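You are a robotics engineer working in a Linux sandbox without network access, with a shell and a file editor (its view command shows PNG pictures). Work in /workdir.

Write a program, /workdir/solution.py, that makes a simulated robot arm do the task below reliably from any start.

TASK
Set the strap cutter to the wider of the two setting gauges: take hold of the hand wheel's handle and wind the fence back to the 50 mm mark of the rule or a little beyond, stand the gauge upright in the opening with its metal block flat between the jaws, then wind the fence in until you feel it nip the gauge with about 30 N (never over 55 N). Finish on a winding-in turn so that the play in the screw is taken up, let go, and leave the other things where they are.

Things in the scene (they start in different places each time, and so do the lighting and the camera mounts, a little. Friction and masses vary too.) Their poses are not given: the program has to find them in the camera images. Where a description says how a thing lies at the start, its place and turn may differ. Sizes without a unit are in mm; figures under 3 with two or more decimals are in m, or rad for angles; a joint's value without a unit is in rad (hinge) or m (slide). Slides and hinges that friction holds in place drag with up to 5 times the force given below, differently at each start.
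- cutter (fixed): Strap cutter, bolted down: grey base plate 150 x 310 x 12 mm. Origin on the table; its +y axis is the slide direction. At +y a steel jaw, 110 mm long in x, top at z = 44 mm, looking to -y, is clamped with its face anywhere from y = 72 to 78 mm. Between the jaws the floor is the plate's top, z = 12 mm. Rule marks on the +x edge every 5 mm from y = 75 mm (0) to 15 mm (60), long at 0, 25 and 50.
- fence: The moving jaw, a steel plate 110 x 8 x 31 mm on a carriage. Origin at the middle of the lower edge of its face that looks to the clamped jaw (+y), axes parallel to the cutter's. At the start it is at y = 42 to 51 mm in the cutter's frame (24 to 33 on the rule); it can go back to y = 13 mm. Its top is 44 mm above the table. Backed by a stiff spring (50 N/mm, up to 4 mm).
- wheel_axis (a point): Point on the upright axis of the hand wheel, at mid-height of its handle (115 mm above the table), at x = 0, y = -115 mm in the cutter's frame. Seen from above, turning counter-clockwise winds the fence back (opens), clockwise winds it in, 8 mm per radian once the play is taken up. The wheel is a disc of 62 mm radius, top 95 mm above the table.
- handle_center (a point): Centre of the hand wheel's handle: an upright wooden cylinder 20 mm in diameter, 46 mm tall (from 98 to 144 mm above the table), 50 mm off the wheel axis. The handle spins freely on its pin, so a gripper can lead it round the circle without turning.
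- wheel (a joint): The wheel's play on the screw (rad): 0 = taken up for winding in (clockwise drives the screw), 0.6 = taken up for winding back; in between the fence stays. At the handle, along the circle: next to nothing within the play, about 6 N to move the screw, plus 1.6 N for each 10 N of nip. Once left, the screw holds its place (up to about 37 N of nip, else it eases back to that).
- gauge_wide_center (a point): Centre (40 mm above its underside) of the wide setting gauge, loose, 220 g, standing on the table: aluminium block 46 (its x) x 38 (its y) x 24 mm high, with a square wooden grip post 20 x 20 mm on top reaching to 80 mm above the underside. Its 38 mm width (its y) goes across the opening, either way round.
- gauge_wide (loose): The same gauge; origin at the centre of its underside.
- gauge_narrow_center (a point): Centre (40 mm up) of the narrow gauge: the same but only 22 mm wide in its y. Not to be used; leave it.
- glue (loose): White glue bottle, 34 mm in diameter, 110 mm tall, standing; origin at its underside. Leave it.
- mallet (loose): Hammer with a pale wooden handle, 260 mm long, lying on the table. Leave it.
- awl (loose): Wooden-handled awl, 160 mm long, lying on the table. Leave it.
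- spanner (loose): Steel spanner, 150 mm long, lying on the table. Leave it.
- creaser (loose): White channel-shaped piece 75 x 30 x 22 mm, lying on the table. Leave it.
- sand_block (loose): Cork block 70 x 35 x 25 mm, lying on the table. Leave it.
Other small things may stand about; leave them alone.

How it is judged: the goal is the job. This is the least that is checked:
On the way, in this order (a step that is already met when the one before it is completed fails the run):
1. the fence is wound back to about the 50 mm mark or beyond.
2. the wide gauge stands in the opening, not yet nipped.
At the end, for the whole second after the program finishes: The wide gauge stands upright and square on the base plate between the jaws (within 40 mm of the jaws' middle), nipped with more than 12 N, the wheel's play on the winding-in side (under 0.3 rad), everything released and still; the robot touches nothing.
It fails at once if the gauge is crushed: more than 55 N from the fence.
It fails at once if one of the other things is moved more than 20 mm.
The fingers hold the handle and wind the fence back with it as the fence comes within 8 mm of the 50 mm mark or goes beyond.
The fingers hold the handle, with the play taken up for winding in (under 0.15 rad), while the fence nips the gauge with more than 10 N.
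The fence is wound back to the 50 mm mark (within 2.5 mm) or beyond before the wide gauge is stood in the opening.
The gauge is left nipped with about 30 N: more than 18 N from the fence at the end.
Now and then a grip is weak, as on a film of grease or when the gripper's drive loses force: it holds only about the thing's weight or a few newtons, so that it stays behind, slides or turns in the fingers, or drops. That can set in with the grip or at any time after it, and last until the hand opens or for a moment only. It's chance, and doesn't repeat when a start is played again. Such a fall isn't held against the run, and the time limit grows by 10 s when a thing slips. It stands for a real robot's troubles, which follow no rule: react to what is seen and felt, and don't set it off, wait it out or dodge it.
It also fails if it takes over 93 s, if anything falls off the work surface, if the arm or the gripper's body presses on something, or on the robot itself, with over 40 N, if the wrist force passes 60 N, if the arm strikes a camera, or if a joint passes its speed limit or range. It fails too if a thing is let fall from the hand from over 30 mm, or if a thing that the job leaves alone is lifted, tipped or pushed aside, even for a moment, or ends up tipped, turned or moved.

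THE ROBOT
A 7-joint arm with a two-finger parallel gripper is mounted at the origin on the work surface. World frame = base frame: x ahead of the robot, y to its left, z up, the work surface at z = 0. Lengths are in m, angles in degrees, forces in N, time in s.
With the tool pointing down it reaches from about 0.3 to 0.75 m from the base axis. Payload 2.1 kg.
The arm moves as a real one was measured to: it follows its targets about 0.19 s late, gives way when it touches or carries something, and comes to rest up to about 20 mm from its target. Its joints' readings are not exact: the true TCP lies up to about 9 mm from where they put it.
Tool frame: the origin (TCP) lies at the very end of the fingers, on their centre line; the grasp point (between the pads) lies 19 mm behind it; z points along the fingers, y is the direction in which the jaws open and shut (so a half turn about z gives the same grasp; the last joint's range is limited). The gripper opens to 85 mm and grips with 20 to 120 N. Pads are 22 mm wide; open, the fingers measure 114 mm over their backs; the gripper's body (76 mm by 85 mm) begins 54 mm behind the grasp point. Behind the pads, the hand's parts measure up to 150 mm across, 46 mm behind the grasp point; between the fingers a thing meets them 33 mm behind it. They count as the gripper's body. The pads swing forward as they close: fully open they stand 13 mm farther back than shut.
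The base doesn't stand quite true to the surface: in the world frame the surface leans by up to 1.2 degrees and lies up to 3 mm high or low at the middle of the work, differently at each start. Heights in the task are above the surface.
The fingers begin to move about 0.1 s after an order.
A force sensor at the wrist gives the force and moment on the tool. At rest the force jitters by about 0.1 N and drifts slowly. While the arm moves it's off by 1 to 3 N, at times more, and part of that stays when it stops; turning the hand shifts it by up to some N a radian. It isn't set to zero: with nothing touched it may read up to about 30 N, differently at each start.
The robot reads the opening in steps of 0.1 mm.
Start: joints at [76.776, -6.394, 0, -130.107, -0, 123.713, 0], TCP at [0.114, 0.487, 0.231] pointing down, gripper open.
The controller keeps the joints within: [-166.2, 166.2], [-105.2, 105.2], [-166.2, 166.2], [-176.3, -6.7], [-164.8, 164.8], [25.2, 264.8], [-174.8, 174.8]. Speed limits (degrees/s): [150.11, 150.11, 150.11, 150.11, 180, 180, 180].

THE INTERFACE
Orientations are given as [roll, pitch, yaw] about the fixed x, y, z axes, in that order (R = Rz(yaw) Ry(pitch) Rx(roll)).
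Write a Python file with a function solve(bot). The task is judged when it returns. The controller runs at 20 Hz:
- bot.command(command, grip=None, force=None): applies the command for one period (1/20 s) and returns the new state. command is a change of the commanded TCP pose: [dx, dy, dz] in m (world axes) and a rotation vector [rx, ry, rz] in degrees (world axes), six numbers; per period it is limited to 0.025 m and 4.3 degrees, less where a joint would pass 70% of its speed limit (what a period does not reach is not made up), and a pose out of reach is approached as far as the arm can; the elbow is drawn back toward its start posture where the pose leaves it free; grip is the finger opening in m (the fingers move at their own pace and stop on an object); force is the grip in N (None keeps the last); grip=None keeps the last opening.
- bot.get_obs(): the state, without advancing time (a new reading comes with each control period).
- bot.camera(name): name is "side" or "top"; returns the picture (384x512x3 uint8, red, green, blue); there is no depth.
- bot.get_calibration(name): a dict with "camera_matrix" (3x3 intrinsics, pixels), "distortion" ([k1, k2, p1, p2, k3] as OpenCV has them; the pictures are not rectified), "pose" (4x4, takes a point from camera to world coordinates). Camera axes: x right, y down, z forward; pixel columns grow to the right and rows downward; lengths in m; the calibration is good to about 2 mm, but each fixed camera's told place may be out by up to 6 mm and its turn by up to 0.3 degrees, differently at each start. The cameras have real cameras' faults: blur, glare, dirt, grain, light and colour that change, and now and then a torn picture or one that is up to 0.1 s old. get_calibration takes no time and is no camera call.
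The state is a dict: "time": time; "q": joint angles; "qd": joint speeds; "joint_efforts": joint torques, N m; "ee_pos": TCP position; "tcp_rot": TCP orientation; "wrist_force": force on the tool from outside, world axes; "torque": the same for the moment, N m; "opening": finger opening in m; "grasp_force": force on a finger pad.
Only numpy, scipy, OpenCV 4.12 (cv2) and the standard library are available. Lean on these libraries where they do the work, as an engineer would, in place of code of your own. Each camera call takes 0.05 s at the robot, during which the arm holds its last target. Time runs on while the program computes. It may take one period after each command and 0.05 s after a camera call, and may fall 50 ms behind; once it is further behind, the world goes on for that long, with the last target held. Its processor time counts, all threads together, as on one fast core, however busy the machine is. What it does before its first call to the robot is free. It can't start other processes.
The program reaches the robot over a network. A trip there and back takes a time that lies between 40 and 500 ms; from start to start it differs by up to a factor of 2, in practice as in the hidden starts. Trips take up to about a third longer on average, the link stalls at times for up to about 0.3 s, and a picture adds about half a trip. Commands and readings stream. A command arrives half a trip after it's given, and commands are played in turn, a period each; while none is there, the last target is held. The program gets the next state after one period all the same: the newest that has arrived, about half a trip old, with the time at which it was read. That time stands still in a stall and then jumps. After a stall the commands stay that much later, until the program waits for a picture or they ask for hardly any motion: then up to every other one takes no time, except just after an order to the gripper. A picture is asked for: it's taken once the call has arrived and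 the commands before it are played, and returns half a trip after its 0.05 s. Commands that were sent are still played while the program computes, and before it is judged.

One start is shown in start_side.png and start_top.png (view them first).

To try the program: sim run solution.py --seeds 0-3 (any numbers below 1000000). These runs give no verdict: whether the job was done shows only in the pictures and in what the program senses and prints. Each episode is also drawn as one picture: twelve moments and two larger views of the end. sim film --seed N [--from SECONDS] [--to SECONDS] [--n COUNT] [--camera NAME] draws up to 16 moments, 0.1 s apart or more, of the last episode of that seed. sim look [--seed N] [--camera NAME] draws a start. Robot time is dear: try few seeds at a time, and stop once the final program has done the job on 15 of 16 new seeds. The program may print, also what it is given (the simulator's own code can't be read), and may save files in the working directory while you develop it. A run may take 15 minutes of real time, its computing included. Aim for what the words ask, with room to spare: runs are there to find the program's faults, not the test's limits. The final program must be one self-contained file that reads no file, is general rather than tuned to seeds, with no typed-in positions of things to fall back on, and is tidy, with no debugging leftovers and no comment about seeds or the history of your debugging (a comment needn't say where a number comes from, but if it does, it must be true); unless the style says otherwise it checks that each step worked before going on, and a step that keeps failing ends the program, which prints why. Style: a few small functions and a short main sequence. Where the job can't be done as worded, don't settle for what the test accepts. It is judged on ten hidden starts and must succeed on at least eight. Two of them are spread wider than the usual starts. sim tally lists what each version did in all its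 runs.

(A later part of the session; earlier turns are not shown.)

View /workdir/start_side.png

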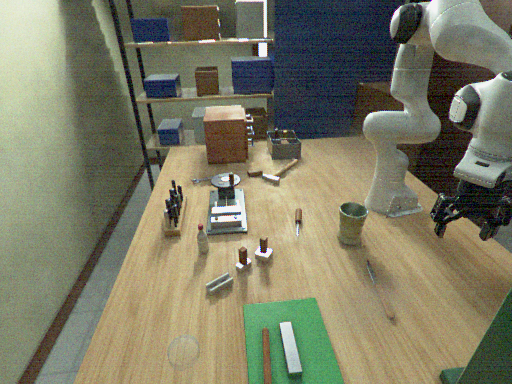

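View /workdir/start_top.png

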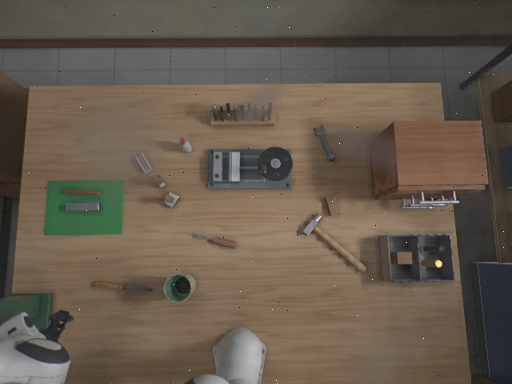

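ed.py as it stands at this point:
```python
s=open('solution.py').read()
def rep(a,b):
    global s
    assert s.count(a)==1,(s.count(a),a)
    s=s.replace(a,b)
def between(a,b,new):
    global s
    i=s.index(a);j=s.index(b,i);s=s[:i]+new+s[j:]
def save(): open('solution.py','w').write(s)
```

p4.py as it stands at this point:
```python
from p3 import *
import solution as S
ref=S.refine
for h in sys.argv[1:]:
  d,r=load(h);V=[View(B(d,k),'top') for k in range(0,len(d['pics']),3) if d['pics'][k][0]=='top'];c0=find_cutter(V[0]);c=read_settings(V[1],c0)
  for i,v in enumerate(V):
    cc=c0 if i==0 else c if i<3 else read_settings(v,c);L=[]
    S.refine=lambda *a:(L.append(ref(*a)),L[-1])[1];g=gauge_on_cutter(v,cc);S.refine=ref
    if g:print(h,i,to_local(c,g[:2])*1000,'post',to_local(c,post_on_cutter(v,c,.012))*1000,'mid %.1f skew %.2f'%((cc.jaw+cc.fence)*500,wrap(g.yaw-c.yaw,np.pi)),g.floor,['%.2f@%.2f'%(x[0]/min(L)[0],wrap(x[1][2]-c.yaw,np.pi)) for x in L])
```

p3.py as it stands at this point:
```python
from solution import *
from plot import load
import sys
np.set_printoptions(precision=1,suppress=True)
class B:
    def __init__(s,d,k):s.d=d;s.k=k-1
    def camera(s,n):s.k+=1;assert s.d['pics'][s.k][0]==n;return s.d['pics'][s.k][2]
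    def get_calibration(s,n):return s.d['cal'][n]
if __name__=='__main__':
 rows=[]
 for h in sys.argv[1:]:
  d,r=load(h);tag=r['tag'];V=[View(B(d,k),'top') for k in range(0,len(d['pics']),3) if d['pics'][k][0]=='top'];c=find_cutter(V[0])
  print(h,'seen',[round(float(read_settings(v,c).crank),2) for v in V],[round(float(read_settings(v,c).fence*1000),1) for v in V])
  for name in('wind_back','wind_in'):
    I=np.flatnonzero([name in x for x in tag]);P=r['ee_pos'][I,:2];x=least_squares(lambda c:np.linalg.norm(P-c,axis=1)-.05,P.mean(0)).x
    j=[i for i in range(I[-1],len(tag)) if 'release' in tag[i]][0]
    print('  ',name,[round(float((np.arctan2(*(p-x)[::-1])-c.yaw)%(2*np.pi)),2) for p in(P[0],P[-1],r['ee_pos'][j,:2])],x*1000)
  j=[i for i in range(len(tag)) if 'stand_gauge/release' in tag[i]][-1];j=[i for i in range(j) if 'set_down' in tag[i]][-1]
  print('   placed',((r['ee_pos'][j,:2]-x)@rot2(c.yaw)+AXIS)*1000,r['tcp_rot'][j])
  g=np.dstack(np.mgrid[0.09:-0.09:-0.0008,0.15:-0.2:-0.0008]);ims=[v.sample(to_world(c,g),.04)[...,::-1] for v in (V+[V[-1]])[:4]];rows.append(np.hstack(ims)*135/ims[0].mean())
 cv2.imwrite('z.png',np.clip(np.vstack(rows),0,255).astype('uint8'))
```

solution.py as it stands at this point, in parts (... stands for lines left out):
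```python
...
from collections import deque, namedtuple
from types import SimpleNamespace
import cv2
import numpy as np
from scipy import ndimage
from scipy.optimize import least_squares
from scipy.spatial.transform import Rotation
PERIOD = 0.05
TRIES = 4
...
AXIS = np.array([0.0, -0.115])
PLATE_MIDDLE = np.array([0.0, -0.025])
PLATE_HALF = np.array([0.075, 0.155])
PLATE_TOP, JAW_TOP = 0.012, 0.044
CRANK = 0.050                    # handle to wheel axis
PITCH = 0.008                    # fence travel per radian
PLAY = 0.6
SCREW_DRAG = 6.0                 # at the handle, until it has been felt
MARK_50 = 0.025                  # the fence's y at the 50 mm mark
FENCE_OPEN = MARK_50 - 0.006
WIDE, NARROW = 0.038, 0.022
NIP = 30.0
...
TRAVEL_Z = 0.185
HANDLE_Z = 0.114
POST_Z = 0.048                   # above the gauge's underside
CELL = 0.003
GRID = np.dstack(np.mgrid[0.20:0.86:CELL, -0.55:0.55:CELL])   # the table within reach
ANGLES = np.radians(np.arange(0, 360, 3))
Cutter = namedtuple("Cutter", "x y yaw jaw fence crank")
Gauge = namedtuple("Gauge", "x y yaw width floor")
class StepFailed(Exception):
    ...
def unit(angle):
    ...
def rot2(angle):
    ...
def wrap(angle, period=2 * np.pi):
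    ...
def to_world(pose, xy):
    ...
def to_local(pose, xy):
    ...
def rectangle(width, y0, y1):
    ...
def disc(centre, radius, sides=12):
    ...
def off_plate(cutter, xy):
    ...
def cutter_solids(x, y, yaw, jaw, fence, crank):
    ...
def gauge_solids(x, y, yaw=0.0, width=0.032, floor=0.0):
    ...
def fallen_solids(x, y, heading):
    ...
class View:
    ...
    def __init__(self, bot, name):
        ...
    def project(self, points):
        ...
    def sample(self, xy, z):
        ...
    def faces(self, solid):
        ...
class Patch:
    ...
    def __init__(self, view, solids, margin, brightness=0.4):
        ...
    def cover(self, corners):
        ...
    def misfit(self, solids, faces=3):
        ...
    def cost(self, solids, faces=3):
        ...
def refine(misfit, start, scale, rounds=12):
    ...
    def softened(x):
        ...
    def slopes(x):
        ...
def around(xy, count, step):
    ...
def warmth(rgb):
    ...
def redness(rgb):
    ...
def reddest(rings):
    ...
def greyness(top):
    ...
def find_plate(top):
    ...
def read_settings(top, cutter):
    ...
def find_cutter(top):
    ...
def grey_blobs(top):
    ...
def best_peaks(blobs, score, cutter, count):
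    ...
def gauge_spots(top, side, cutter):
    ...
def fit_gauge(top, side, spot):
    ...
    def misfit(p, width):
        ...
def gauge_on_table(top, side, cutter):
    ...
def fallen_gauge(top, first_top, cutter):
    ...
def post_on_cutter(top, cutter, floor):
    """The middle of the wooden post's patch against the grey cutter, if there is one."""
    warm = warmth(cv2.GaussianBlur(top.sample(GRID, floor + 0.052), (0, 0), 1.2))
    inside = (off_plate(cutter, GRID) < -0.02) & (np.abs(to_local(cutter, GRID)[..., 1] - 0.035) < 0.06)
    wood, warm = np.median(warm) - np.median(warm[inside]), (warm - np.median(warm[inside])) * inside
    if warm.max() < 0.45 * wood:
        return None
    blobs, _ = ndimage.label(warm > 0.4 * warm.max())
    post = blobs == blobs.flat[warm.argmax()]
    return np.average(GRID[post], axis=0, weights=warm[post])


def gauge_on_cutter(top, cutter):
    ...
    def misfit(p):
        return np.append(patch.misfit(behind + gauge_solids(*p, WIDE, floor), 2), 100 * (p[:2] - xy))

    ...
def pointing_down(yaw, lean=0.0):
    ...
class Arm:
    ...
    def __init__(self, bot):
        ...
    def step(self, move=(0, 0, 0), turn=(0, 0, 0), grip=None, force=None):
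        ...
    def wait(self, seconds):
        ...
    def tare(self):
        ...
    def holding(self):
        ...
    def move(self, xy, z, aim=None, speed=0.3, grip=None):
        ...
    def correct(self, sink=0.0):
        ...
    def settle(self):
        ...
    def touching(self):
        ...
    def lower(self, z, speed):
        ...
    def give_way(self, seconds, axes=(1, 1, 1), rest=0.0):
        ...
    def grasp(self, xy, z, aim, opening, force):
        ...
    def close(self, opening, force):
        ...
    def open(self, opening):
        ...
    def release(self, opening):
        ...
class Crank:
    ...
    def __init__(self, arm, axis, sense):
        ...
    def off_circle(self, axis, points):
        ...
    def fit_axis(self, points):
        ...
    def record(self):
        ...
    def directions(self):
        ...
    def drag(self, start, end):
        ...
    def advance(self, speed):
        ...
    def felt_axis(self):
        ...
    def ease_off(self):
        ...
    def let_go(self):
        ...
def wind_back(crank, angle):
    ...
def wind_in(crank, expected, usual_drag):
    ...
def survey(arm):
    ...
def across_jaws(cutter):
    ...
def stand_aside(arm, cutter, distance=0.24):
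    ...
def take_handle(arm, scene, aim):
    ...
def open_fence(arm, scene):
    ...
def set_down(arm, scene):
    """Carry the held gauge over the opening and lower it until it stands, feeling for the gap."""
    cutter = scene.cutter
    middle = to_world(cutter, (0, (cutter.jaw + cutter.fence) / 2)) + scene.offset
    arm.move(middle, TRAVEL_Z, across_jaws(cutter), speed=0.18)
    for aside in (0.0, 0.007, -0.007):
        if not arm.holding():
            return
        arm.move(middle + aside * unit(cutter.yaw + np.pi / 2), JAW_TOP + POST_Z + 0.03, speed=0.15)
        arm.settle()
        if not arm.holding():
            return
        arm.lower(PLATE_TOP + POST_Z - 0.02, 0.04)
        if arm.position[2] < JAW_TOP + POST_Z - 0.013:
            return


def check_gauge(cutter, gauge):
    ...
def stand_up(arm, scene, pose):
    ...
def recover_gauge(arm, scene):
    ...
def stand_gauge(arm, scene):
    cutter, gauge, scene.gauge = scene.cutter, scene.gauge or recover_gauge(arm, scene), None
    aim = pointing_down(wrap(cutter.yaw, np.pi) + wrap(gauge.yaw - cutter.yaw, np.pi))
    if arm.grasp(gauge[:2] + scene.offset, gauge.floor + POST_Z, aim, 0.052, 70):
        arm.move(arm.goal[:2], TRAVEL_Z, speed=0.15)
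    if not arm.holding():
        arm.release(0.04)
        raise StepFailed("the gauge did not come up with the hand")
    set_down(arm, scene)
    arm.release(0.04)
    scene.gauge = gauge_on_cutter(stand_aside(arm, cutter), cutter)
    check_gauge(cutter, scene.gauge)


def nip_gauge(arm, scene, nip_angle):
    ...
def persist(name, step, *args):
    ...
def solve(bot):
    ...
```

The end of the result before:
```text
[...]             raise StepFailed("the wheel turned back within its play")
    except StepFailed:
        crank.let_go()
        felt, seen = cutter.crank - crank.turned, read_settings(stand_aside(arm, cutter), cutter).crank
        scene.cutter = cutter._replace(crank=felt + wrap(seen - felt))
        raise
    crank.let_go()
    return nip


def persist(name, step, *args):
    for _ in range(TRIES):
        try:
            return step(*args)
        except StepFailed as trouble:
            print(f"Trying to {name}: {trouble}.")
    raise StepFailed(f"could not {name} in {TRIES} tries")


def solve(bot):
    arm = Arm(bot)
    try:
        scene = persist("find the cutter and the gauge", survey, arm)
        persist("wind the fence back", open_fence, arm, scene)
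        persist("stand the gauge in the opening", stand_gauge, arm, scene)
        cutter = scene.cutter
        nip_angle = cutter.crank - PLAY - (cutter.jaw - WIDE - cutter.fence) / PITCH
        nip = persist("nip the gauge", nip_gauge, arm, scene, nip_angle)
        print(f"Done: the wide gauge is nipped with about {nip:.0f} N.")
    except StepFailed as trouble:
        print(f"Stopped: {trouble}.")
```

```bash
cd /workdir; python3 - <<'E'
from ed import *
rep("JAW_TOP + POST_Z + 0.03,","JAW_TOP + POST_Z + 0.038,")
rep("aim, 0.052, 70","aim, 0.058, 70")
rep("    cutter, gauge, scene.gauge = scene.cutter, scene.gauge or recover_gauge(arm, scene), None\n","    cutter, gauge = scene.cutter, scene.gauge or recover_gauge(arm, scene)\n    scene.gauge = None      # once touched, it has to be seen again\n")
save()
E
sim run solution.py --seeds 200-207
```

```text
seed 200: ran (57.65 s, 1.36 s of it while the program computed)
  peaks (forces smoothed over 0.04 s; joint_speed as a share of its limit): {'wrist_N': 10.82, 'joint_speed': 0.42}
  printed:
    The fence is seen at 55 mm on the rule.
    The gauge stands 4 mm from the jaws' middle, 1 degrees off square.
    Done: the wide gauge is nipped with about 30 N.
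seed 201: ran (58.1 s, 1.52 s of it while the program computed)
  peaks (forces smoothed over 0.04 s; joint_speed as a share of its limit): {'wrist_N': 10.85, 'joint_speed': 0.25}
  printed:
    The fence is seen at 57 mm on the rule.
    The gauge stands 2 mm from the jaws' middle, 3 degrees off square.
    Done: the wide gauge is nipped with about 29 N.
seed 202: ran (58.18 s, 1.85 s of it while the program computed)
  peaks (forces smoothed over 0.04 s; joint_speed as a share of its limit): {'wrist_N': 11.03, 'joint_speed': 0.4}
  printed:
    The fence is seen at 56 mm on the rule.
    The gauge stands 3 mm from the jaws' middle, 0 degrees off square.
    Done: the wide gauge is nipped with about 29 N.
seed 203: ran (52.76 s, 1.34 s of it while the program computed)
  peaks (forces smoothed over 0.04 s; joint_speed as a share of its limit): {'wrist_N': 11.37, 'joint_speed': 0.32}
  printed:
    The fence is seen at 57 mm on the rule.
    The gauge stands 2 mm from the jaws' middle, 0 degrees off square.
    Done: the wide gauge is nipped with about 31 N.
seed 204: ran (58.76 s, 1.57 s of it while the program computed)
  peaks (forces smoothed over 0.04 s; joint_speed as a share of its limit): {'wrist_N': 10.88, 'joint_speed': 0.38}
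  printed:
    The fence is seen at 55 mm on the rule.
    The gauge stands 6 mm from the jaws' middle, 2 degrees off square.
    Done: the wide gauge is nipped with about 29 N.
seed 205: ran (59.2 s, 1.61 s of it while the program computed)
  peaks (forces smoothed over 0.04 s; joint_speed as a share of its limit): {'wrist_N': 11.06, 'joint_speed': 0.4}
  printed:
    The fence is seen at 56 mm on the rule.
    The gauge stands 3 mm from the jaws' middle, 0 degrees off square.
    Done: the wide gauge is nipped with about 29 N.
seed 206: ran (60.53 s, 1.26 s of it while the program computed)
  peaks (forces smoothed over 0.04 s; joint_speed as a share of its limit): {'wrist_N': 11.07, 'joint_speed': 0.3}
  printed:
    The fence is seen at 55 mm on the rule.
    The grip feels weak; gripping again.
    The gauge stands 7 mm from the jaws' middle, 4 degrees off square.
    Done: the wide gauge is nipped with about 29 N.
seed 207: ran (74.39 s, 1.69 s of it while the program computed)
  peaks (forces smoothed over 0.04 s; joint_speed as a share of its limit): {'wrist_N': 10.97, 'joint_speed': 0.32}
  printed:
    The fence is seen at 56 mm on the rule.
    Trying to stand the gauge in the opening: the gauge does not stand square in the opening.
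    The gauge stands 16 mm from the jaws' middle, 14 degrees off square.
    Done: the wide gauge is nipped with about 29 N.
seed 200 drawn, picture: /workdir/pics/film_59_200.png
seed 201 drawn, picture: /workdir/pics/film_59_201.png
seed 202 drawn, picture: /workdir/pics/film_59_202.png
seed 203 drawn, picture: /workdir/pics/film_59_203.png
seed 204 drawn, picture: /workdir/pics/film_59_204.png
seed 205 drawn, picture: /workdir/pics/film_59_205.png
seed 206 drawn, picture: /workdir/pics/film_59_206.png
seed 207 drawn, picture: /workdir/pics/film_59_207.png
8 run
```

```bash
cd /workdir; sim film --seed 207 --from 24 --to 39 --n 16; cat solution.py logwrap.py > exp.py; cp pics/film_59_207.png z0.png; sim run exp.py --seeds 207 | tee r.log; h=$(awk '/LOG/{print $2}' r.log|head -1); python3 p4.py $h; python3 plot.py $h 20 60 | grep -E "close|give_way|release/open" | grep -v wait; python3 p3.py $h
```

View /workdir/z0.png

View /workdir/z.png

```text
picture: /workdir/pics/part_1_207.png
seed 207: ran (58.08 s, 1.48 s of it while the program computed)
  peaks (forces smoothed over 0.04 s; joint_speed as a share of its limit): {'wrist_N': 10.76, 'joint_speed': 0.32}
  printed:
    The fence is seen at 56 mm on the rule.
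    The gauge stands 20 mm from the jaws' middle, 11 degrees off square.
    Done: the wide gauge is nipped with about 29 N.
    LOG e379da
seed 207 drawn, picture: /workdir/pics/film_60_207.png
1 run
e379da 2 [19.5 52.2] post [10.  50.9] mid 48.6 skew 0.20 0.012 ['1.06@0.10', '1.00@0.20', '1.09@1.49', '1.11@-0.76']
24.61 persist/stand_gauge/grasp/close [325.5 344.   49.7]
33.6 persist/stand_gauge/set_down/lower/give_way [627.7 109.3  58.3]
34.46 persist/stand_gauge/release/open [627.8 109.2  58.4]
42.94 persist/nip_gauge/take_handle/grasp/close [681.  -72.7 115.4]
54.08 persist/nip_gauge/ease_off/give_way [588.7 -34.  116.5]
55.38 persist/nip_gauge/let_go/release/open [588.2 -35.1 116.5]
e379da seen [2.52, 5.89, 5.89] [43.5, 19.4, 19.3]
   wind_back [2.36, 5.87, 5.88] [627.3 -55. ]
   wind_in [5.87, 2.68, 2.7] [634.3 -54.6]
   placed [-0.2 48.9] [-179.6   -0.2    1.9]
```

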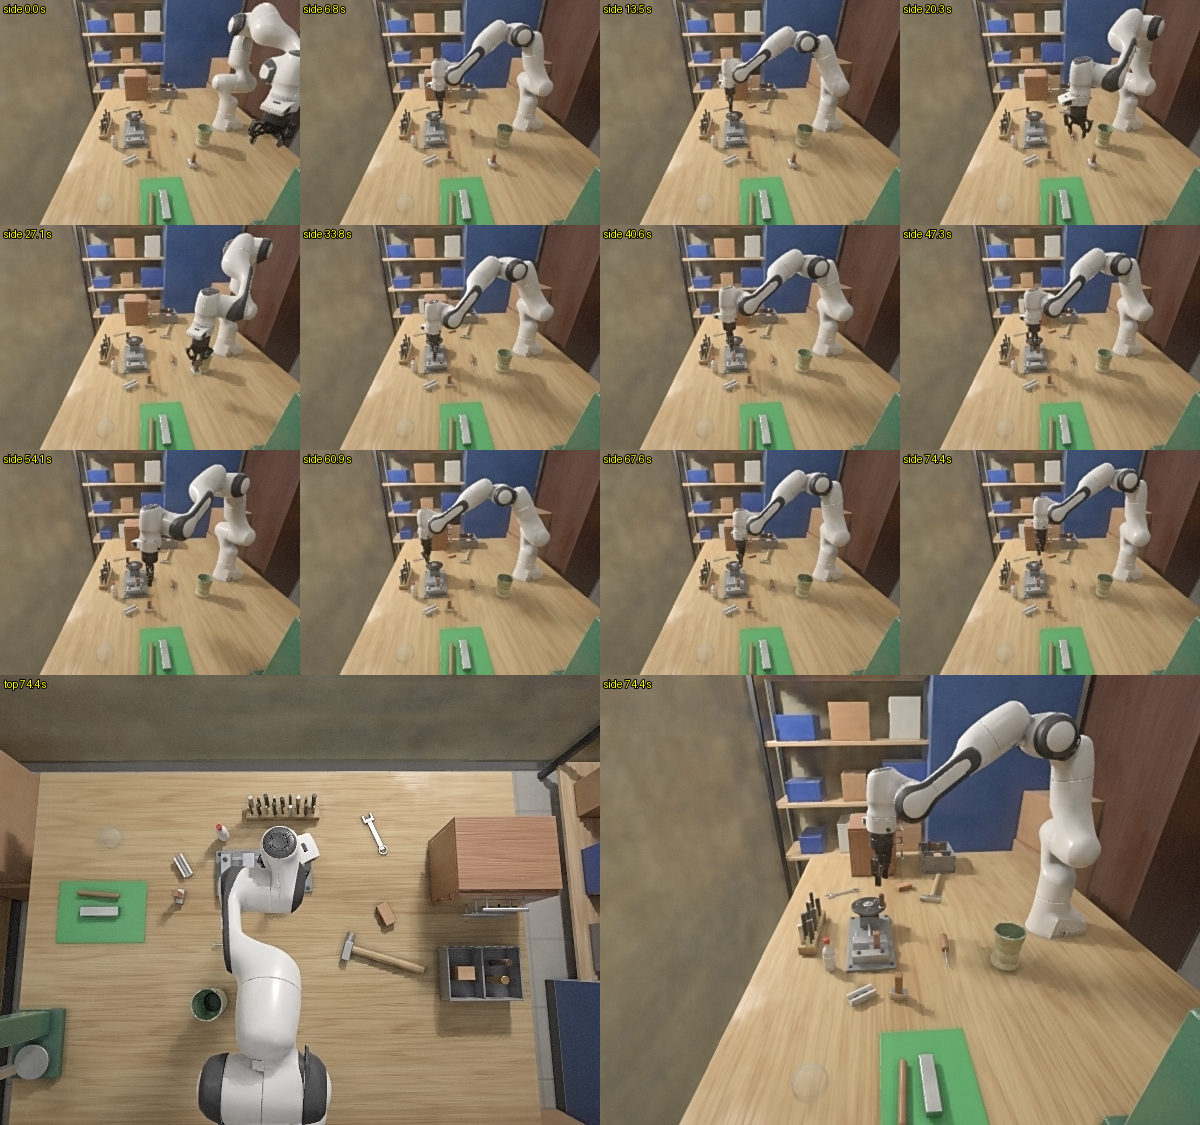

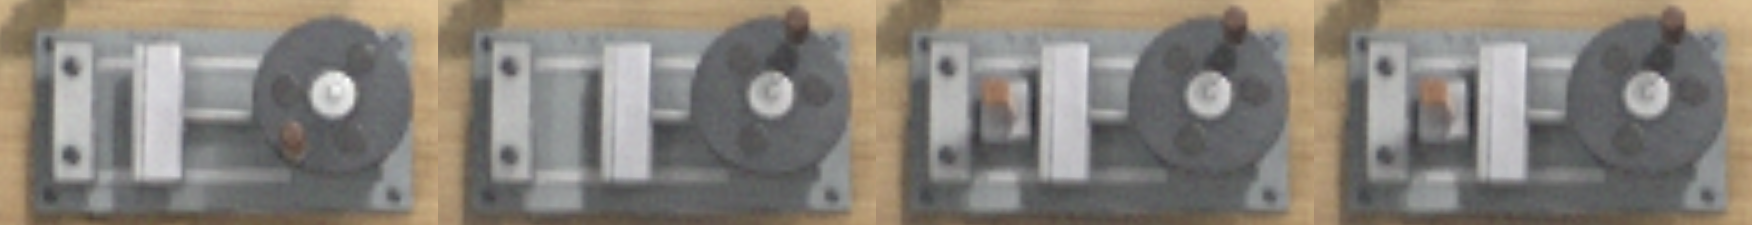

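```bash
cd /workdir; python3 - <<'E'
from ed import *
rep("top.sample(GRID, floor + 0.052)","top.sample(GRID, floor + 0.068)")
rep("100 * (p[:2] - xy)","400 * (p[:2] - xy)")
rep('"""The middle of the wooden post\'s patch against the grey cutter, if there is one."""','"""Where the wooden post stands, if its upper end shows against the grey cutter."""')
save()
E
python3 p4.py e379da 1bbc08 51be46 baa4c7 3f54f1 81ed94 54b852 f351be 14fa49 a63052 7b27f2 0f260d d8c117 833928
```

```text
e379da 2 [ 6.4 48.9] post [ 6.4 48.9] mid 48.6 skew 0.09 0.012 ['1.00@0.09', '1.08@0.71', '1.07@-1.22', '1.08@-0.79']
1bbc08 0 [56.9 34.3] post [53.  31.7] mid 62.4 skew -0.11 0.044 ['1.04@-0.11', '1.05@0.28', '1.00@-1.31', '1.01@-0.96']
1bbc08 1 [51.3 33.7] post [53.1 29.1] mid 48.3 skew -0.10 0.044 ['1.03@-0.10', '1.12@0.84', '1.00@1.57', '1.05@-0.83']
1bbc08 2 [ 4.9 45.3] post [ 4.6 45.3] mid 48.3 skew 0.05 0.012 ['1.00@0.05', '1.01@0.09', '1.31@1.46', '1.00@0.04']
51be46 0 [52.1 35.2] post [53.5 79.9] mid 59.7 skew 0.92 0.044 ['1.05@0.67', '1.00@0.92', '1.19@1.39', '1.05@-0.85']
51be46 1 [50.9 34.8] post [53.7 87.3] mid 47.3 skew 1.04 0.044 ['1.15@-0.02', '1.00@1.04', '1.08@-1.49', '1.05@-0.66']
51be46 2 [ 3.8 43.7] post [ 3.2 43.7] mid 47.3 skew -0.00 0.012 ['1.00@-0.00', '1.31@0.77', '1.24@1.55', '1.00@0.01']
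baa4c7 2 [-8.  45.9] post [-5.4 46.6] mid 48.2 skew 0.03 0.012 ['1.00@0.03', '1.04@0.04', '1.29@-1.42', '1.46@-0.71']
baa4c7 3 [-6.4 57.3] post [-6.1 57.3] mid 57.7 skew -0.03 0.012 ['1.06@-0.03', '1.19@0.85', '1.00@1.55', '1.14@-0.70']
3f54f1 2 [ 0.5 44.4] post [ 1.2 44.2] mid 46.8 skew 0.01 0.012 ['1.00@0.01', '1.60@0.80', '1.48@-1.35', '1.00@0.01']
3f54f1 3 [ 1.8 55.5] post [ 2.1 55.5] mid 56.1 skew -0.01 0.012 ['1.01@-0.01', '1.15@0.75', '1.00@-1.52', '1.08@-0.90']
81ed94 2 [ 8.8 45.5] post [ 9.  45.7] mid 48.4 skew -0.09 0.012 ['1.00@-0.05', '1.22@0.79', '1.18@-1.57', '1.00@-0.09']
54b852 0 [55.2 36. ] post [53.4 22.9] mid 61.2 skew -0.89 0.044 ['1.08@0.16', '1.03@0.82', '1.08@-1.36', '1.00@-0.89']
54b852 1 [50.9 35.1] post [53.3 21.9] mid 48.2 skew -0.01 0.044 ['1.04@-0.01', '1.04@0.88', '1.10@1.55', '1.00@-0.69']
54b852 2 [ 1.7 46.1] post [ 3.5 46.1] mid 48.2 skew -0.02 0.012 ['1.00@-0.02', '1.31@0.85', '1.19@-1.54', '1.00@-0.02']
f351be 0 [50.7 35.8] post [53.4 68.5] mid 60.5 skew 0.31 0.044 ['1.03@0.31', '1.00@0.72', '1.20@-1.51', '1.06@-1.00']
f351be 1 [50.4 34.6] post [53.4 68.2] mid 60.6 skew 0.40 0.044 ['1.00@0.40', '1.00@0.71', '1.08@-1.09', '1.07@-0.98']
f351be 2 [50.4 34.8] post [53.5 68.5] mid 60.6 skew 0.90 0.044 ['1.04@0.49', '1.00@0.90', '1.05@-1.52', '1.04@-0.66']
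f351be 3 [-4.5 44.9] post [-4.8 45. ] mid 45.6 skew -0.00 0.012 ['1.00@-0.00', '1.32@0.66', '1.29@-1.49', '1.34@-0.90']
14fa49 0 [64.4 36. ] post [53.3 39.1] mid 62.4 skew -1.31 0.044 ['1.21@0.34', '1.24@0.43', '1.00@-1.31', '1.07@-1.19']
14fa49 1 [49.8 32.6] post [53.3 22.7] mid 48.1 skew -0.53 0.044 ['1.03@-0.01', '1.01@1.06', '1.02@1.17', '1.00@-0.53']
14fa49 2 [ 6.2 48.4] post [ 4.9 48.3] mid 48.1 skew -0.02 0.012 ['1.00@-0.02', '1.41@0.81', '1.32@-1.32', '1.37@-0.81']
a63052 2 [ 6.4 47.5] post [ 6.6 47.6] mid 47.6 skew -0.01 0.012 ['1.00@-0.01', '1.25@0.76', '1.30@1.57', '1.00@-0.01']
7b27f2 0 [54.9 43.9] post [52.7 41.2] mid 61.1 skew -0.79 0.044 ['1.09@0.14', '1.13@0.76', '1.09@-1.38', '1.00@-0.79']
7b27f2 1 [52.7 37.5] post [52.8 37.7] mid 48.1 skew -0.04 0.012 ['1.00@-0.04', '1.01@0.80', '1.00@-1.35', '1.00@-0.79']
7b27f2 2 [-1.9 47.6] post [-1.8 48.2] mid 48.1 skew -0.05 0.012 ['1.00@-0.05', '1.17@0.77', '1.14@-1.37', '1.00@-0.04']
0f260d 0 [52.4 35.2] post [53.3 36.1] mid 60.4 skew -0.90 0.044 ['1.21@0.03', '1.02@0.79', '1.01@-0.93', '1.00@-0.90']
0f260d 1 [53.3 33.5] post [53.3 33.4] mid 46.4 skew 0.00 0.012 ['1.00@0.00', '1.08@0.82', '1.06@-1.53', '1.00@-0.33']
0f260d 2 [-4.  42.7] post [-2.5 42.3] mid 46.4 skew -0.01 0.012 ['1.00@-0.01', '1.26@0.78', '1.16@-1.53', '1.00@-0.00']
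0f260d 3 [-2.9 52.7] post [-2.6 52.8] mid 54.1 skew 0.07 0.012 ['1.05@0.07', '1.14@0.75', '1.00@-1.48', '1.09@-1.15']
d8c117 3 [-1.6 43. ] post [-0.9 45.3] mid 47.5 skew -0.01 0.012 ['1.00@-0.01', '1.48@0.83', '1.43@-1.50', '1.00@-0.01']
833928 0 [55.3 36. ] post [53.4 37.5] mid 60.4 skew -0.99 0.044 ['1.06@0.63', '1.07@0.76', '1.00@-1.00', '1.00@-0.99']
833928 1 [50.4 35.7] post [53.4 31.1] mid 47.1 skew -0.80 0.044 ['1.08@-0.15', '1.11@0.85', '1.13@-1.57', '1.00@-0.80']
833928 2 [50.3 35.5] post [53.5 32.1] mid 47.1 skew -0.80 0.044 ['1.12@-0.00', '1.09@0.83', '1.03@-1.02', '1.00@-0.80']
833928 3 [50.4 35.3] post [53.4 30.8] mid 47.2 skew -0.80 0.044 ['1.08@-0.19', '1.09@0.85', '1.05@-1.04', '1.00@-0.80']
833928 4 [50.3 35.5] post [53.4 31.6] mid 47.0 skew -0.80 0.044 ['1.13@-0.00', '1.08@0.82', '1.01@-0.92', '1.00@-0.80']
833928 5 [ 2.3 47.4] post [ 3.9 47.6] mid 51.9 skew -0.08 0.012 ['1.00@-0.08', '1.30@0.75', '1.18@1.54', '1.32@-0.78']
```

```bash
cd /workdir; python3 - <<'E'
from ed import *
rep("top.sample(GRID, floor + 0.068)","top.sample(GRID, JAW_TOP)")
rep("(off_plate(cutter, GRID) < -0.02)","(off_plate(cutter, GRID) < -0.022)")
rep("    return np.average(GRID[post], axis=0, weights=warm[post])\n","""    middle, eye = np.average(GRID[post], axis=0, weights=warm[post]), top.pose[:3, 3]
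    return eye[:2] + (middle - eye[:2]) * (eye[2] - floor - 0.068) / (eye[2] - JAW_TOP)
""")
save()
E
python3 p4.py e379da 1bbc08 51be46 baa4c7 3f54f1 81ed94 54b852 f351be 14fa49 a63052 7b27f2 0f260d d8c117 833928 | cut -c1-90
```

```text
e379da 2 [ 6.2 48.9] post [ 6.2 48.9] mid 48.6 skew 0.09 0.012 ['1.00@0.09', '1.08@0.74', 
1bbc08 2 [ 4.9 45.2] post [ 4.8 45.1] mid 48.3 skew 0.05 0.012 ['1.00@0.05', '1.00@0.04', 
51be46 2 [ 3.8 43.8] post [ 3.1 43.8] mid 47.3 skew -0.00 0.012 ['1.00@-0.00', '1.30@0.77'
baa4c7 2 [-8. 46.] post [-5.9 46.6] mid 48.2 skew 0.03 0.012 ['1.00@0.03', '1.00@0.03', '1
baa4c7 3 [-6.3 57.2] post [-6.1 57.3] mid 57.7 skew -0.04 0.012 ['1.06@-0.04', '1.19@0.85'
3f54f1 2 [ 0.5 44.4] post [ 1.3 44.3] mid 46.8 skew 0.01 0.012 ['1.00@0.01', '1.01@0.01', 
3f54f1 3 [ 1.9 55.2] post [ 2.2 55.2] mid 56.1 skew -0.01 0.012 ['1.01@-0.01', '1.15@0.74'
81ed94 2 [ 8.4 45.5] post [ 8.7 45.8] mid 48.4 skew -0.07 0.012 ['1.00@-0.07', '1.23@0.78'
54b852 2 [ 1.7 46.1] post [ 3.7 46. ] mid 48.2 skew -0.02 0.012 ['1.00@-0.02', '1.31@0.83'
f351be 3 [-4.5 45. ] post [-4.9 45.2] mid 45.6 skew 0.01 0.012 ['1.00@0.01', '1.32@0.65', 
14fa49 2 [ 6.3 48.3] post [ 4.7 48.2] mid 48.1 skew -0.02 0.012 ['1.00@-0.02', '1.23@0.26'
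a63052 2 [ 6.3 47.5] post [ 6.6 47.5] mid 47.6 skew -0.01 0.012 ['1.00@-0.01', '1.25@0.76'
7b27f2 2 [-1.8 47.5] post [-1.6 48.3] mid 48.1 skew -0.04 0.012 ['1.00@-0.04', '1.17@0.77'
0f260d 2 [-4.1 42.7] post [-2.7 42.3] mid 46.4 skew -0.01 0.012 ['1.00@-0.01', '1.26@0.78'
0f260d 3 [-2.8 52.4] post [-2.5 52.4] mid 54.1 skew 0.09 0.012 ['1.04@0.09', '1.14@0.74', 
d8c117 3 [-1.6 43. ] post [-0.7 45.4] mid 47.5 skew -0.01 0.012 ['1.00@-0.01', '1.47@0.83'
833928 5 [ 2.3 47.5] post [ 3.6 47.8] mid 51.9 skew -0.07 0.012 ['1.00@-0.07', '1.30@0.76'
```

```bash
cd /workdir; sim run solution.py --seeds 300-307 | tee r1.log
```

```text
seed 300: ran (54.61 s, 1.71 s of it while the program computed)
  peaks (forces smoothed over 0.04 s; joint_speed as a share of its limit): {'wrist_N': 11.17, 'joint_speed': 0.3}
  printed:
    The fence is seen at 55 mm on the rule.
    The gauge stands 4 mm from the jaws' middle, 1 degrees off square.
    Done: the wide gauge is nipped with about 29 N.
seed 301: ran (55.21 s, 1.37 s of it while the program computed)
  peaks (forces smoothed over 0.04 s; joint_speed as a share of its limit): {'wrist_N': 11.11, 'joint_speed': 0.27}
  printed:
    The fence is seen at 55 mm on the rule.
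    The gauge stands 6 mm from the jaws' middle, 1 degrees off square.
    Done: the wide gauge is nipped with about 29 N.
seed 302: ran (60.53 s, 1.43 s of it while the program computed)
  peaks (forces smoothed over 0.04 s; joint_speed as a share of its limit): {'wrist_N': 11.06, 'joint_speed': 0.47}
  printed:
    The fence is seen at 56 mm on the rule.
    The gauge stands 8 mm from the jaws' middle, 0 degrees off square.
    Done: the wide gauge is nipped with about 30 N.
seed 303: ran (54.48 s, 1.43 s of it while the program computed)
  peaks (forces smoothed over 0.04 s; joint_speed as a share of its limit): {'wrist_N': 10.96, 'joint_speed': 0.32}
  printed:
    The fence is seen at 55 mm on the rule.
    The gauge stands 5 mm from the jaws' middle, 2 degrees off square.
    Done: the wide gauge is nipped with about 30 N.
seed 304: ran (57.91 s, 1.26 s of it while the program computed)
  peaks (forces smoothed over 0.04 s; joint_speed as a share of its limit): {'wrist_N': 10.88, 'joint_speed': 0.38}
  printed:
    The fence is seen at 56 mm on the rule.
    The gauge stands 0 mm from the jaws' middle, 2 degrees off square.
    Done: the wide gauge is nipped with about 29 N.
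seed 305: ran (58.92 s, 1.34 s of it while the program computed)
  peaks (forces smoothed over 0.04 s; joint_speed as a share of its limit): {'wrist_N': 10.79, 'joint_speed': 0.31}
  printed:
    The fence is seen at 55 mm on the rule.
    The gauge stands 2 mm from the jaws' middle, 0 degrees off square.
    Done: the wide gauge is nipped with about 29 N.
seed 306: ran (56.13 s, 1.64 s of it while the program computed)
  peaks (forces smoothed over 0.04 s; joint_speed as a share of its limit): {'wrist_N': 10.96, 'joint_speed': 0.31}
  printed:
    The fence is seen at 56 mm on the rule.
    The gauge stands 2 mm from the jaws' middle, 0 degrees off square.
    Done: the wide gauge is nipped with about 30 N.
seed 307: ran (55.18 s, 1.55 s of it while the program computed)
  peaks (forces smoothed over 0.04 s; joint_speed as a share of its limit): {'wrist_N': 11.09, 'joint_speed': 0.46}
  printed:
    The fence is seen at 56 mm on the rule.
    The gauge stands 1 mm from the jaws' middle, 0 degrees off square.
    Done: the wide gauge is nipped with about 30 N.
seed 300 drawn, picture: /workdir/pics/film_68_300.png
seed 301 drawn, picture: /workdir/pics/film_68_301.png
seed 302 drawn, picture: /workdir/pics/film_68_302.png
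seed 303 drawn, picture: /workdir/pics/film_68_303.png
seed 304 drawn, picture: /workdir/pics/film_68_304.png
seed 305 drawn, picture: /workdir/pics/film_68_305.png
seed 306 drawn, picture: /workdir/pics/film_68_306.png
seed 307 drawn, picture: /workdir/pics/film_68_307.png
8 run
```

```bash
cd /workdir; sim run solution.py --seeds 308-315 | grep -v drawn; python3 - <<'E'
import cv2,glob,numpy as np
T=[]
for s in range(300,316):
    im=cv2.imread(glob.glob('pics/film_*_%d.png'%s)[0])
    a=cv2.resize(im[95:185,90:220],(312,216),interpolation=cv2.INTER_CUBIC);b=cv2.resize(im[675+190:675+370,780:1040],(312,216),interpolation=cv2.INTER_CUBIC)
    cv2.putText(a,str(s),(4,16),0,.5,(0,255,255));T.append(np.hstack([a,b]))
T+=[T[0]*0]*2
cv2.imwrite('z.png',np.vstack([np.hstack(T[i:i+3]) for i in range(0,18,3)]))
E
sim tally | tail -12; grep -nE "DBG|seed|open\(" solution.py
```

View /workdir/z.png

```text
seed 308: ran (60.1 s, 1.77 s of it while the program computed)
  peaks (forces smoothed over 0.04 s; joint_speed as a share of its limit): {'wrist_N': 11.05, 'joint_speed': 0.39}
  printed:
    The fence is seen at 55 mm on the rule.
    The gauge stands 2 mm from the jaws' middle, 1 degrees off square.
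    Done: the wide gauge is nipped with about 29 N.
seed 309: ran (58.83 s, 1.45 s of it while the program computed)
  peaks (forces smoothed over 0.04 s; joint_speed as a share of its limit): {'wrist_N': 11.46, 'joint_speed': 0.29}
  printed:
    The fence is seen at 56 mm on the rule.
    The gauge stands 3 mm from the jaws' middle, 2 degrees off square.
    Done: the wide gauge is nipped with about 30 N.
seed 310: ran (69.09 s, 2.68 s of it while the program computed)
  peaks (forces smoothed over 0.04 s; joint_speed as a share of its limit): {'wrist_N': 11.02, 'joint_speed': 0.35}
  printed:
    The fence is seen at 56 mm on the rule.
    Trying to stand the gauge in the opening: the gauge did not come up with the hand.
    The gauge stands 3 mm from the jaws' middle, 4 degrees off square.
    Done: the wide gauge is nipped with about 29 N.
seed 311: ran (57.43 s, 1.6 s of it while the program computed)
  peaks (forces smoothed over 0.04 s; joint_speed as a share of its limit): {'wrist_N': 10.85, 'joint_speed': 0.33}
  printed:
    The fence is seen at 55 mm on the rule.
    The gauge stands 0 mm from the jaws' middle, 0 degrees off square.
    Done: the wide gauge is nipped with about 30 N.
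seed 312: ran (57.52 s, 1.31 s of it while the program computed)
  peaks (forces smoothed over 0.04 s; joint_speed as a share of its limit): {'wrist_N': 10.99, 'joint_speed': 0.29}
  printed:
    The fence is seen at 55 mm on the rule.
    The gauge stands 4 mm from the jaws' middle, 2 degrees off square.
    Done: the wide gauge is nipped with about 29 N.
seed 313: ran (54.93 s, 0.98 s of it while the program computed)
  peaks (forces smoothed over 0.04 s; joint_speed as a share of its limit): {'wrist_N': 11.08, 'joint_speed': 0.26}
  printed:
    The fence is seen at 55 mm on the rule.
    The gauge stands 3 mm from the jaws' middle, 0 degrees off square.
    Done: the wide gauge is nipped with about 29 N.
seed 314: ran (60.31 s, 1.48 s of it while the program computed)
  peaks (forces smoothed over 0.04 s; joint_speed as a share of its limit): {'wrist_N': 10.85, 'joint_speed': 0.45}
  printed:
    The fence is seen at 56 mm on the rule.
    The gauge stands 10 mm from the jaws' middle, 1 degrees off square.
    Done: the wide gauge is nipped with about 29 N.
seed 315: ran (55.28 s, 1.54 s of it while the program computed)
  peaks (forces smoothed over 0.04 s; joint_speed as a share of its limit): {'wrist_N': 10.83, 'joint_speed': 0.3}
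  printed:
    The fence is seen at 55 mm on the rule.
    The gauge stands 4 mm from the jaws' middle, 1 degrees off square.
    Done: the wide gauge is nipped with about 30 N.
8 run
version 5, exp.py: 6 runs, on seeds 9-14; peak wrist force 11 N, highest fall 0 mm, largest shift of a thing to be left alone 0 mm
version 6, fa.py: 1 runs, on seeds 15; peak wrist force 11 N, highest fall 0 mm, largest shift of a thing to be left alone 0 mm
version 7, fb.py: 1 runs, on seeds 16; peak wrist force 9 N, highest fall 97 mm, largest shift of a thing to be left alone 0 mm
version 8, fc.py: 1 runs, on seeds 17; peak wrist force 11 N, highest fall 0 mm, largest shift of a thing to be left alone 0 mm
version 9, fb.py: 1 runs, on seeds 16; peak wrist force 9 N, highest fall 92 mm, largest shift of a thing to be left alone 0 mm
version 10, fb.py: 2 runs, on seeds 16,18; peak wrist force 11 N, highest fall 95 mm, largest shift of a thing to be left alone 0 mm
version 11, fd.py: 1 runs, on seeds 19; peak wrist force 11 N, highest fall 0 mm, largest shift of a thing to be left alone 0 mm
version 12, fb.py: 1 runs, on seeds 20; peak wrist force 10 N, highest fall 84 mm, largest shift of a thing to be left alone 0 mm
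version 13, solution.py: 4 runs, on seeds 100-103; peak wrist force 11 N, highest fall 0 mm, largest shift of a thing to be left alone 0 mm
version 14, solution.py: 8 runs, on seeds 200-207; peak wrist force 11 N, highest fall 0 mm, largest shift of a thing to be left alone 0 mm
version 15, exp.py: 1 runs, on seeds 207; peak wrist force 11 N, highest fall 0 mm, largest shift of a thing to be left alone 0 mm
version 16, solution.py as it stands: 16 runs, on seeds 300-315; peak wrist force 12 N, highest fall 6 mm, largest shift of a thing to be left alone 0 mm
485:            self.open(0.036)
496:    def open(self, opening):
505:        self.open(opening)
```

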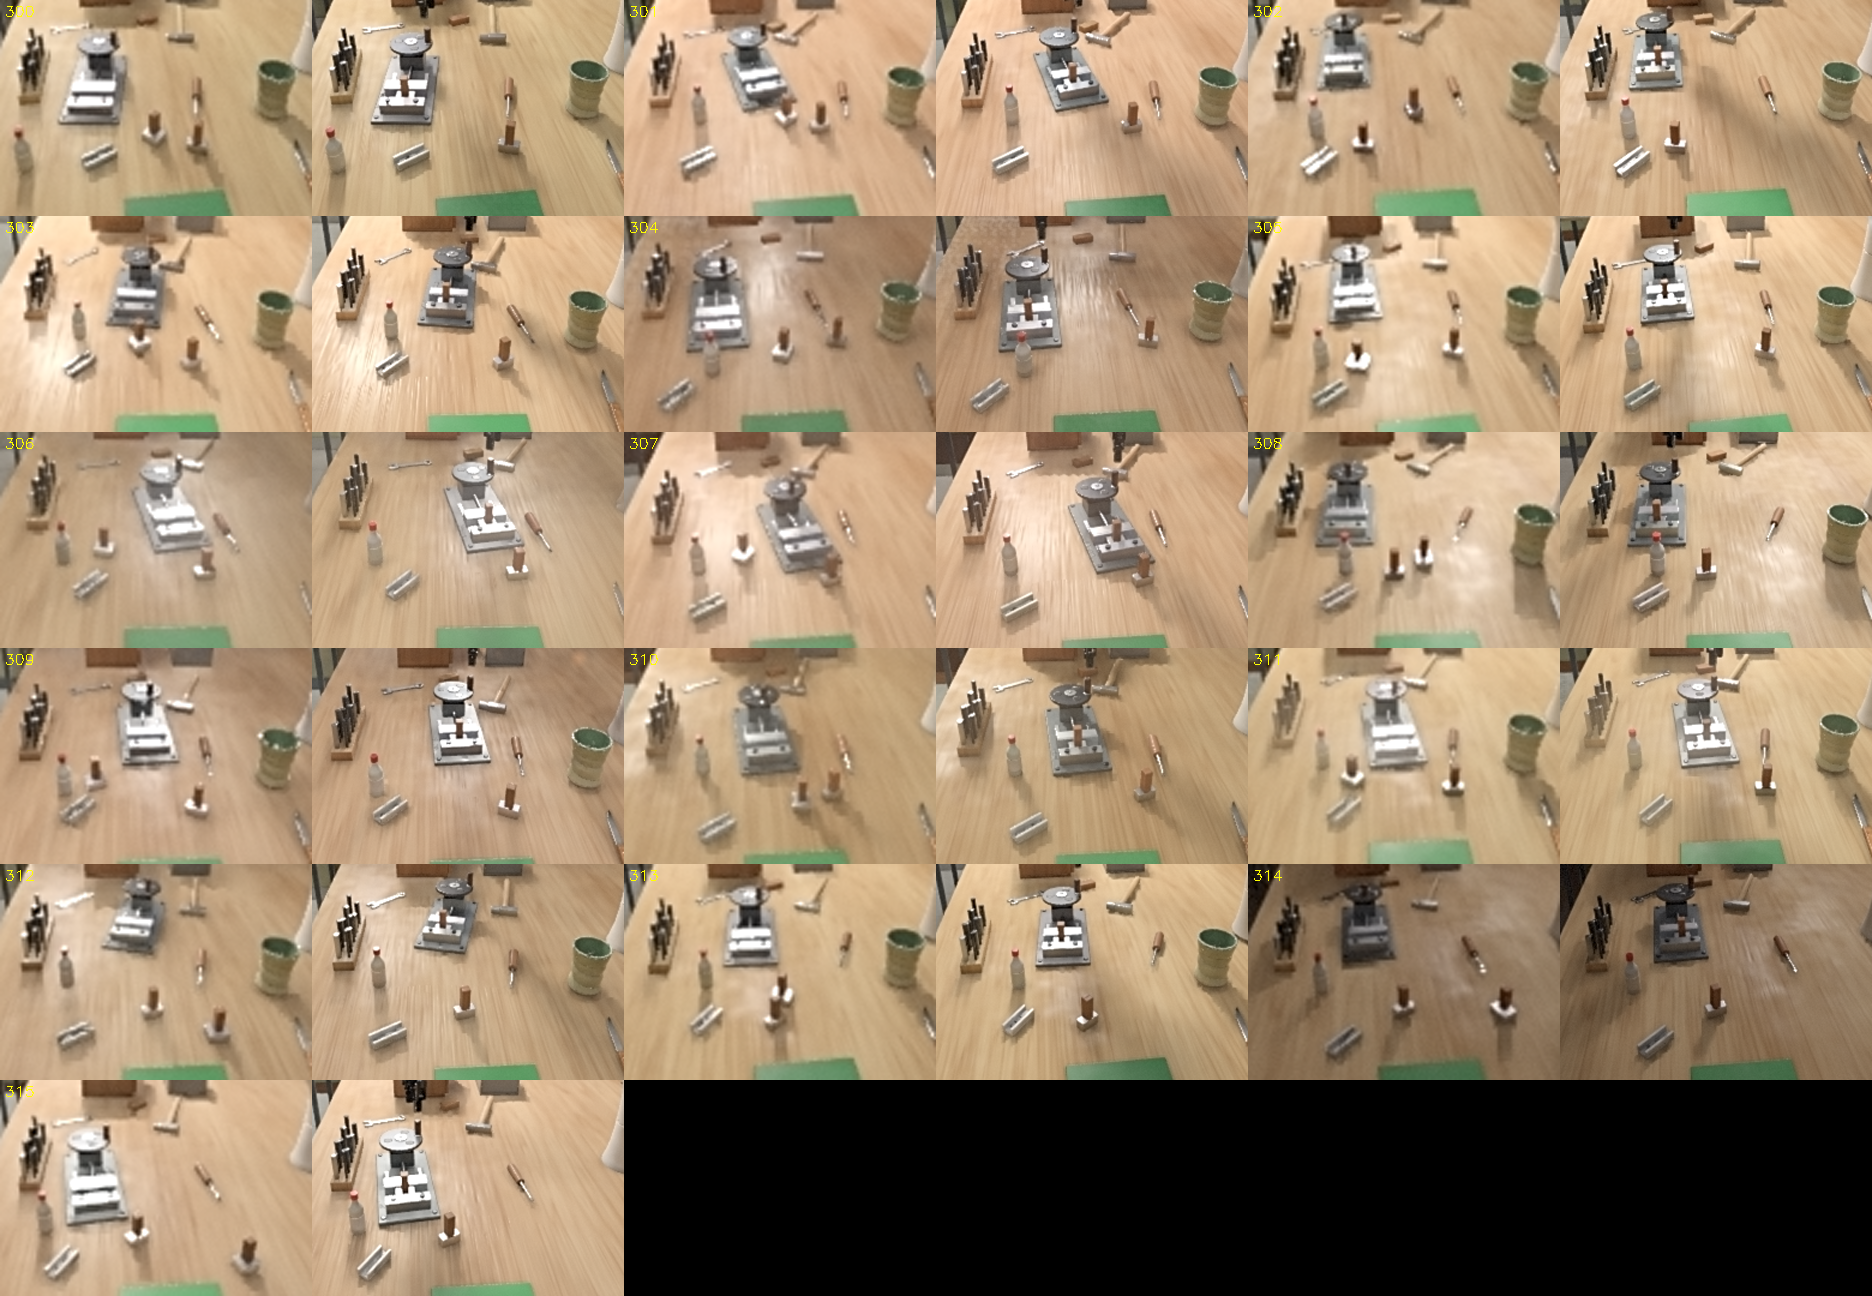

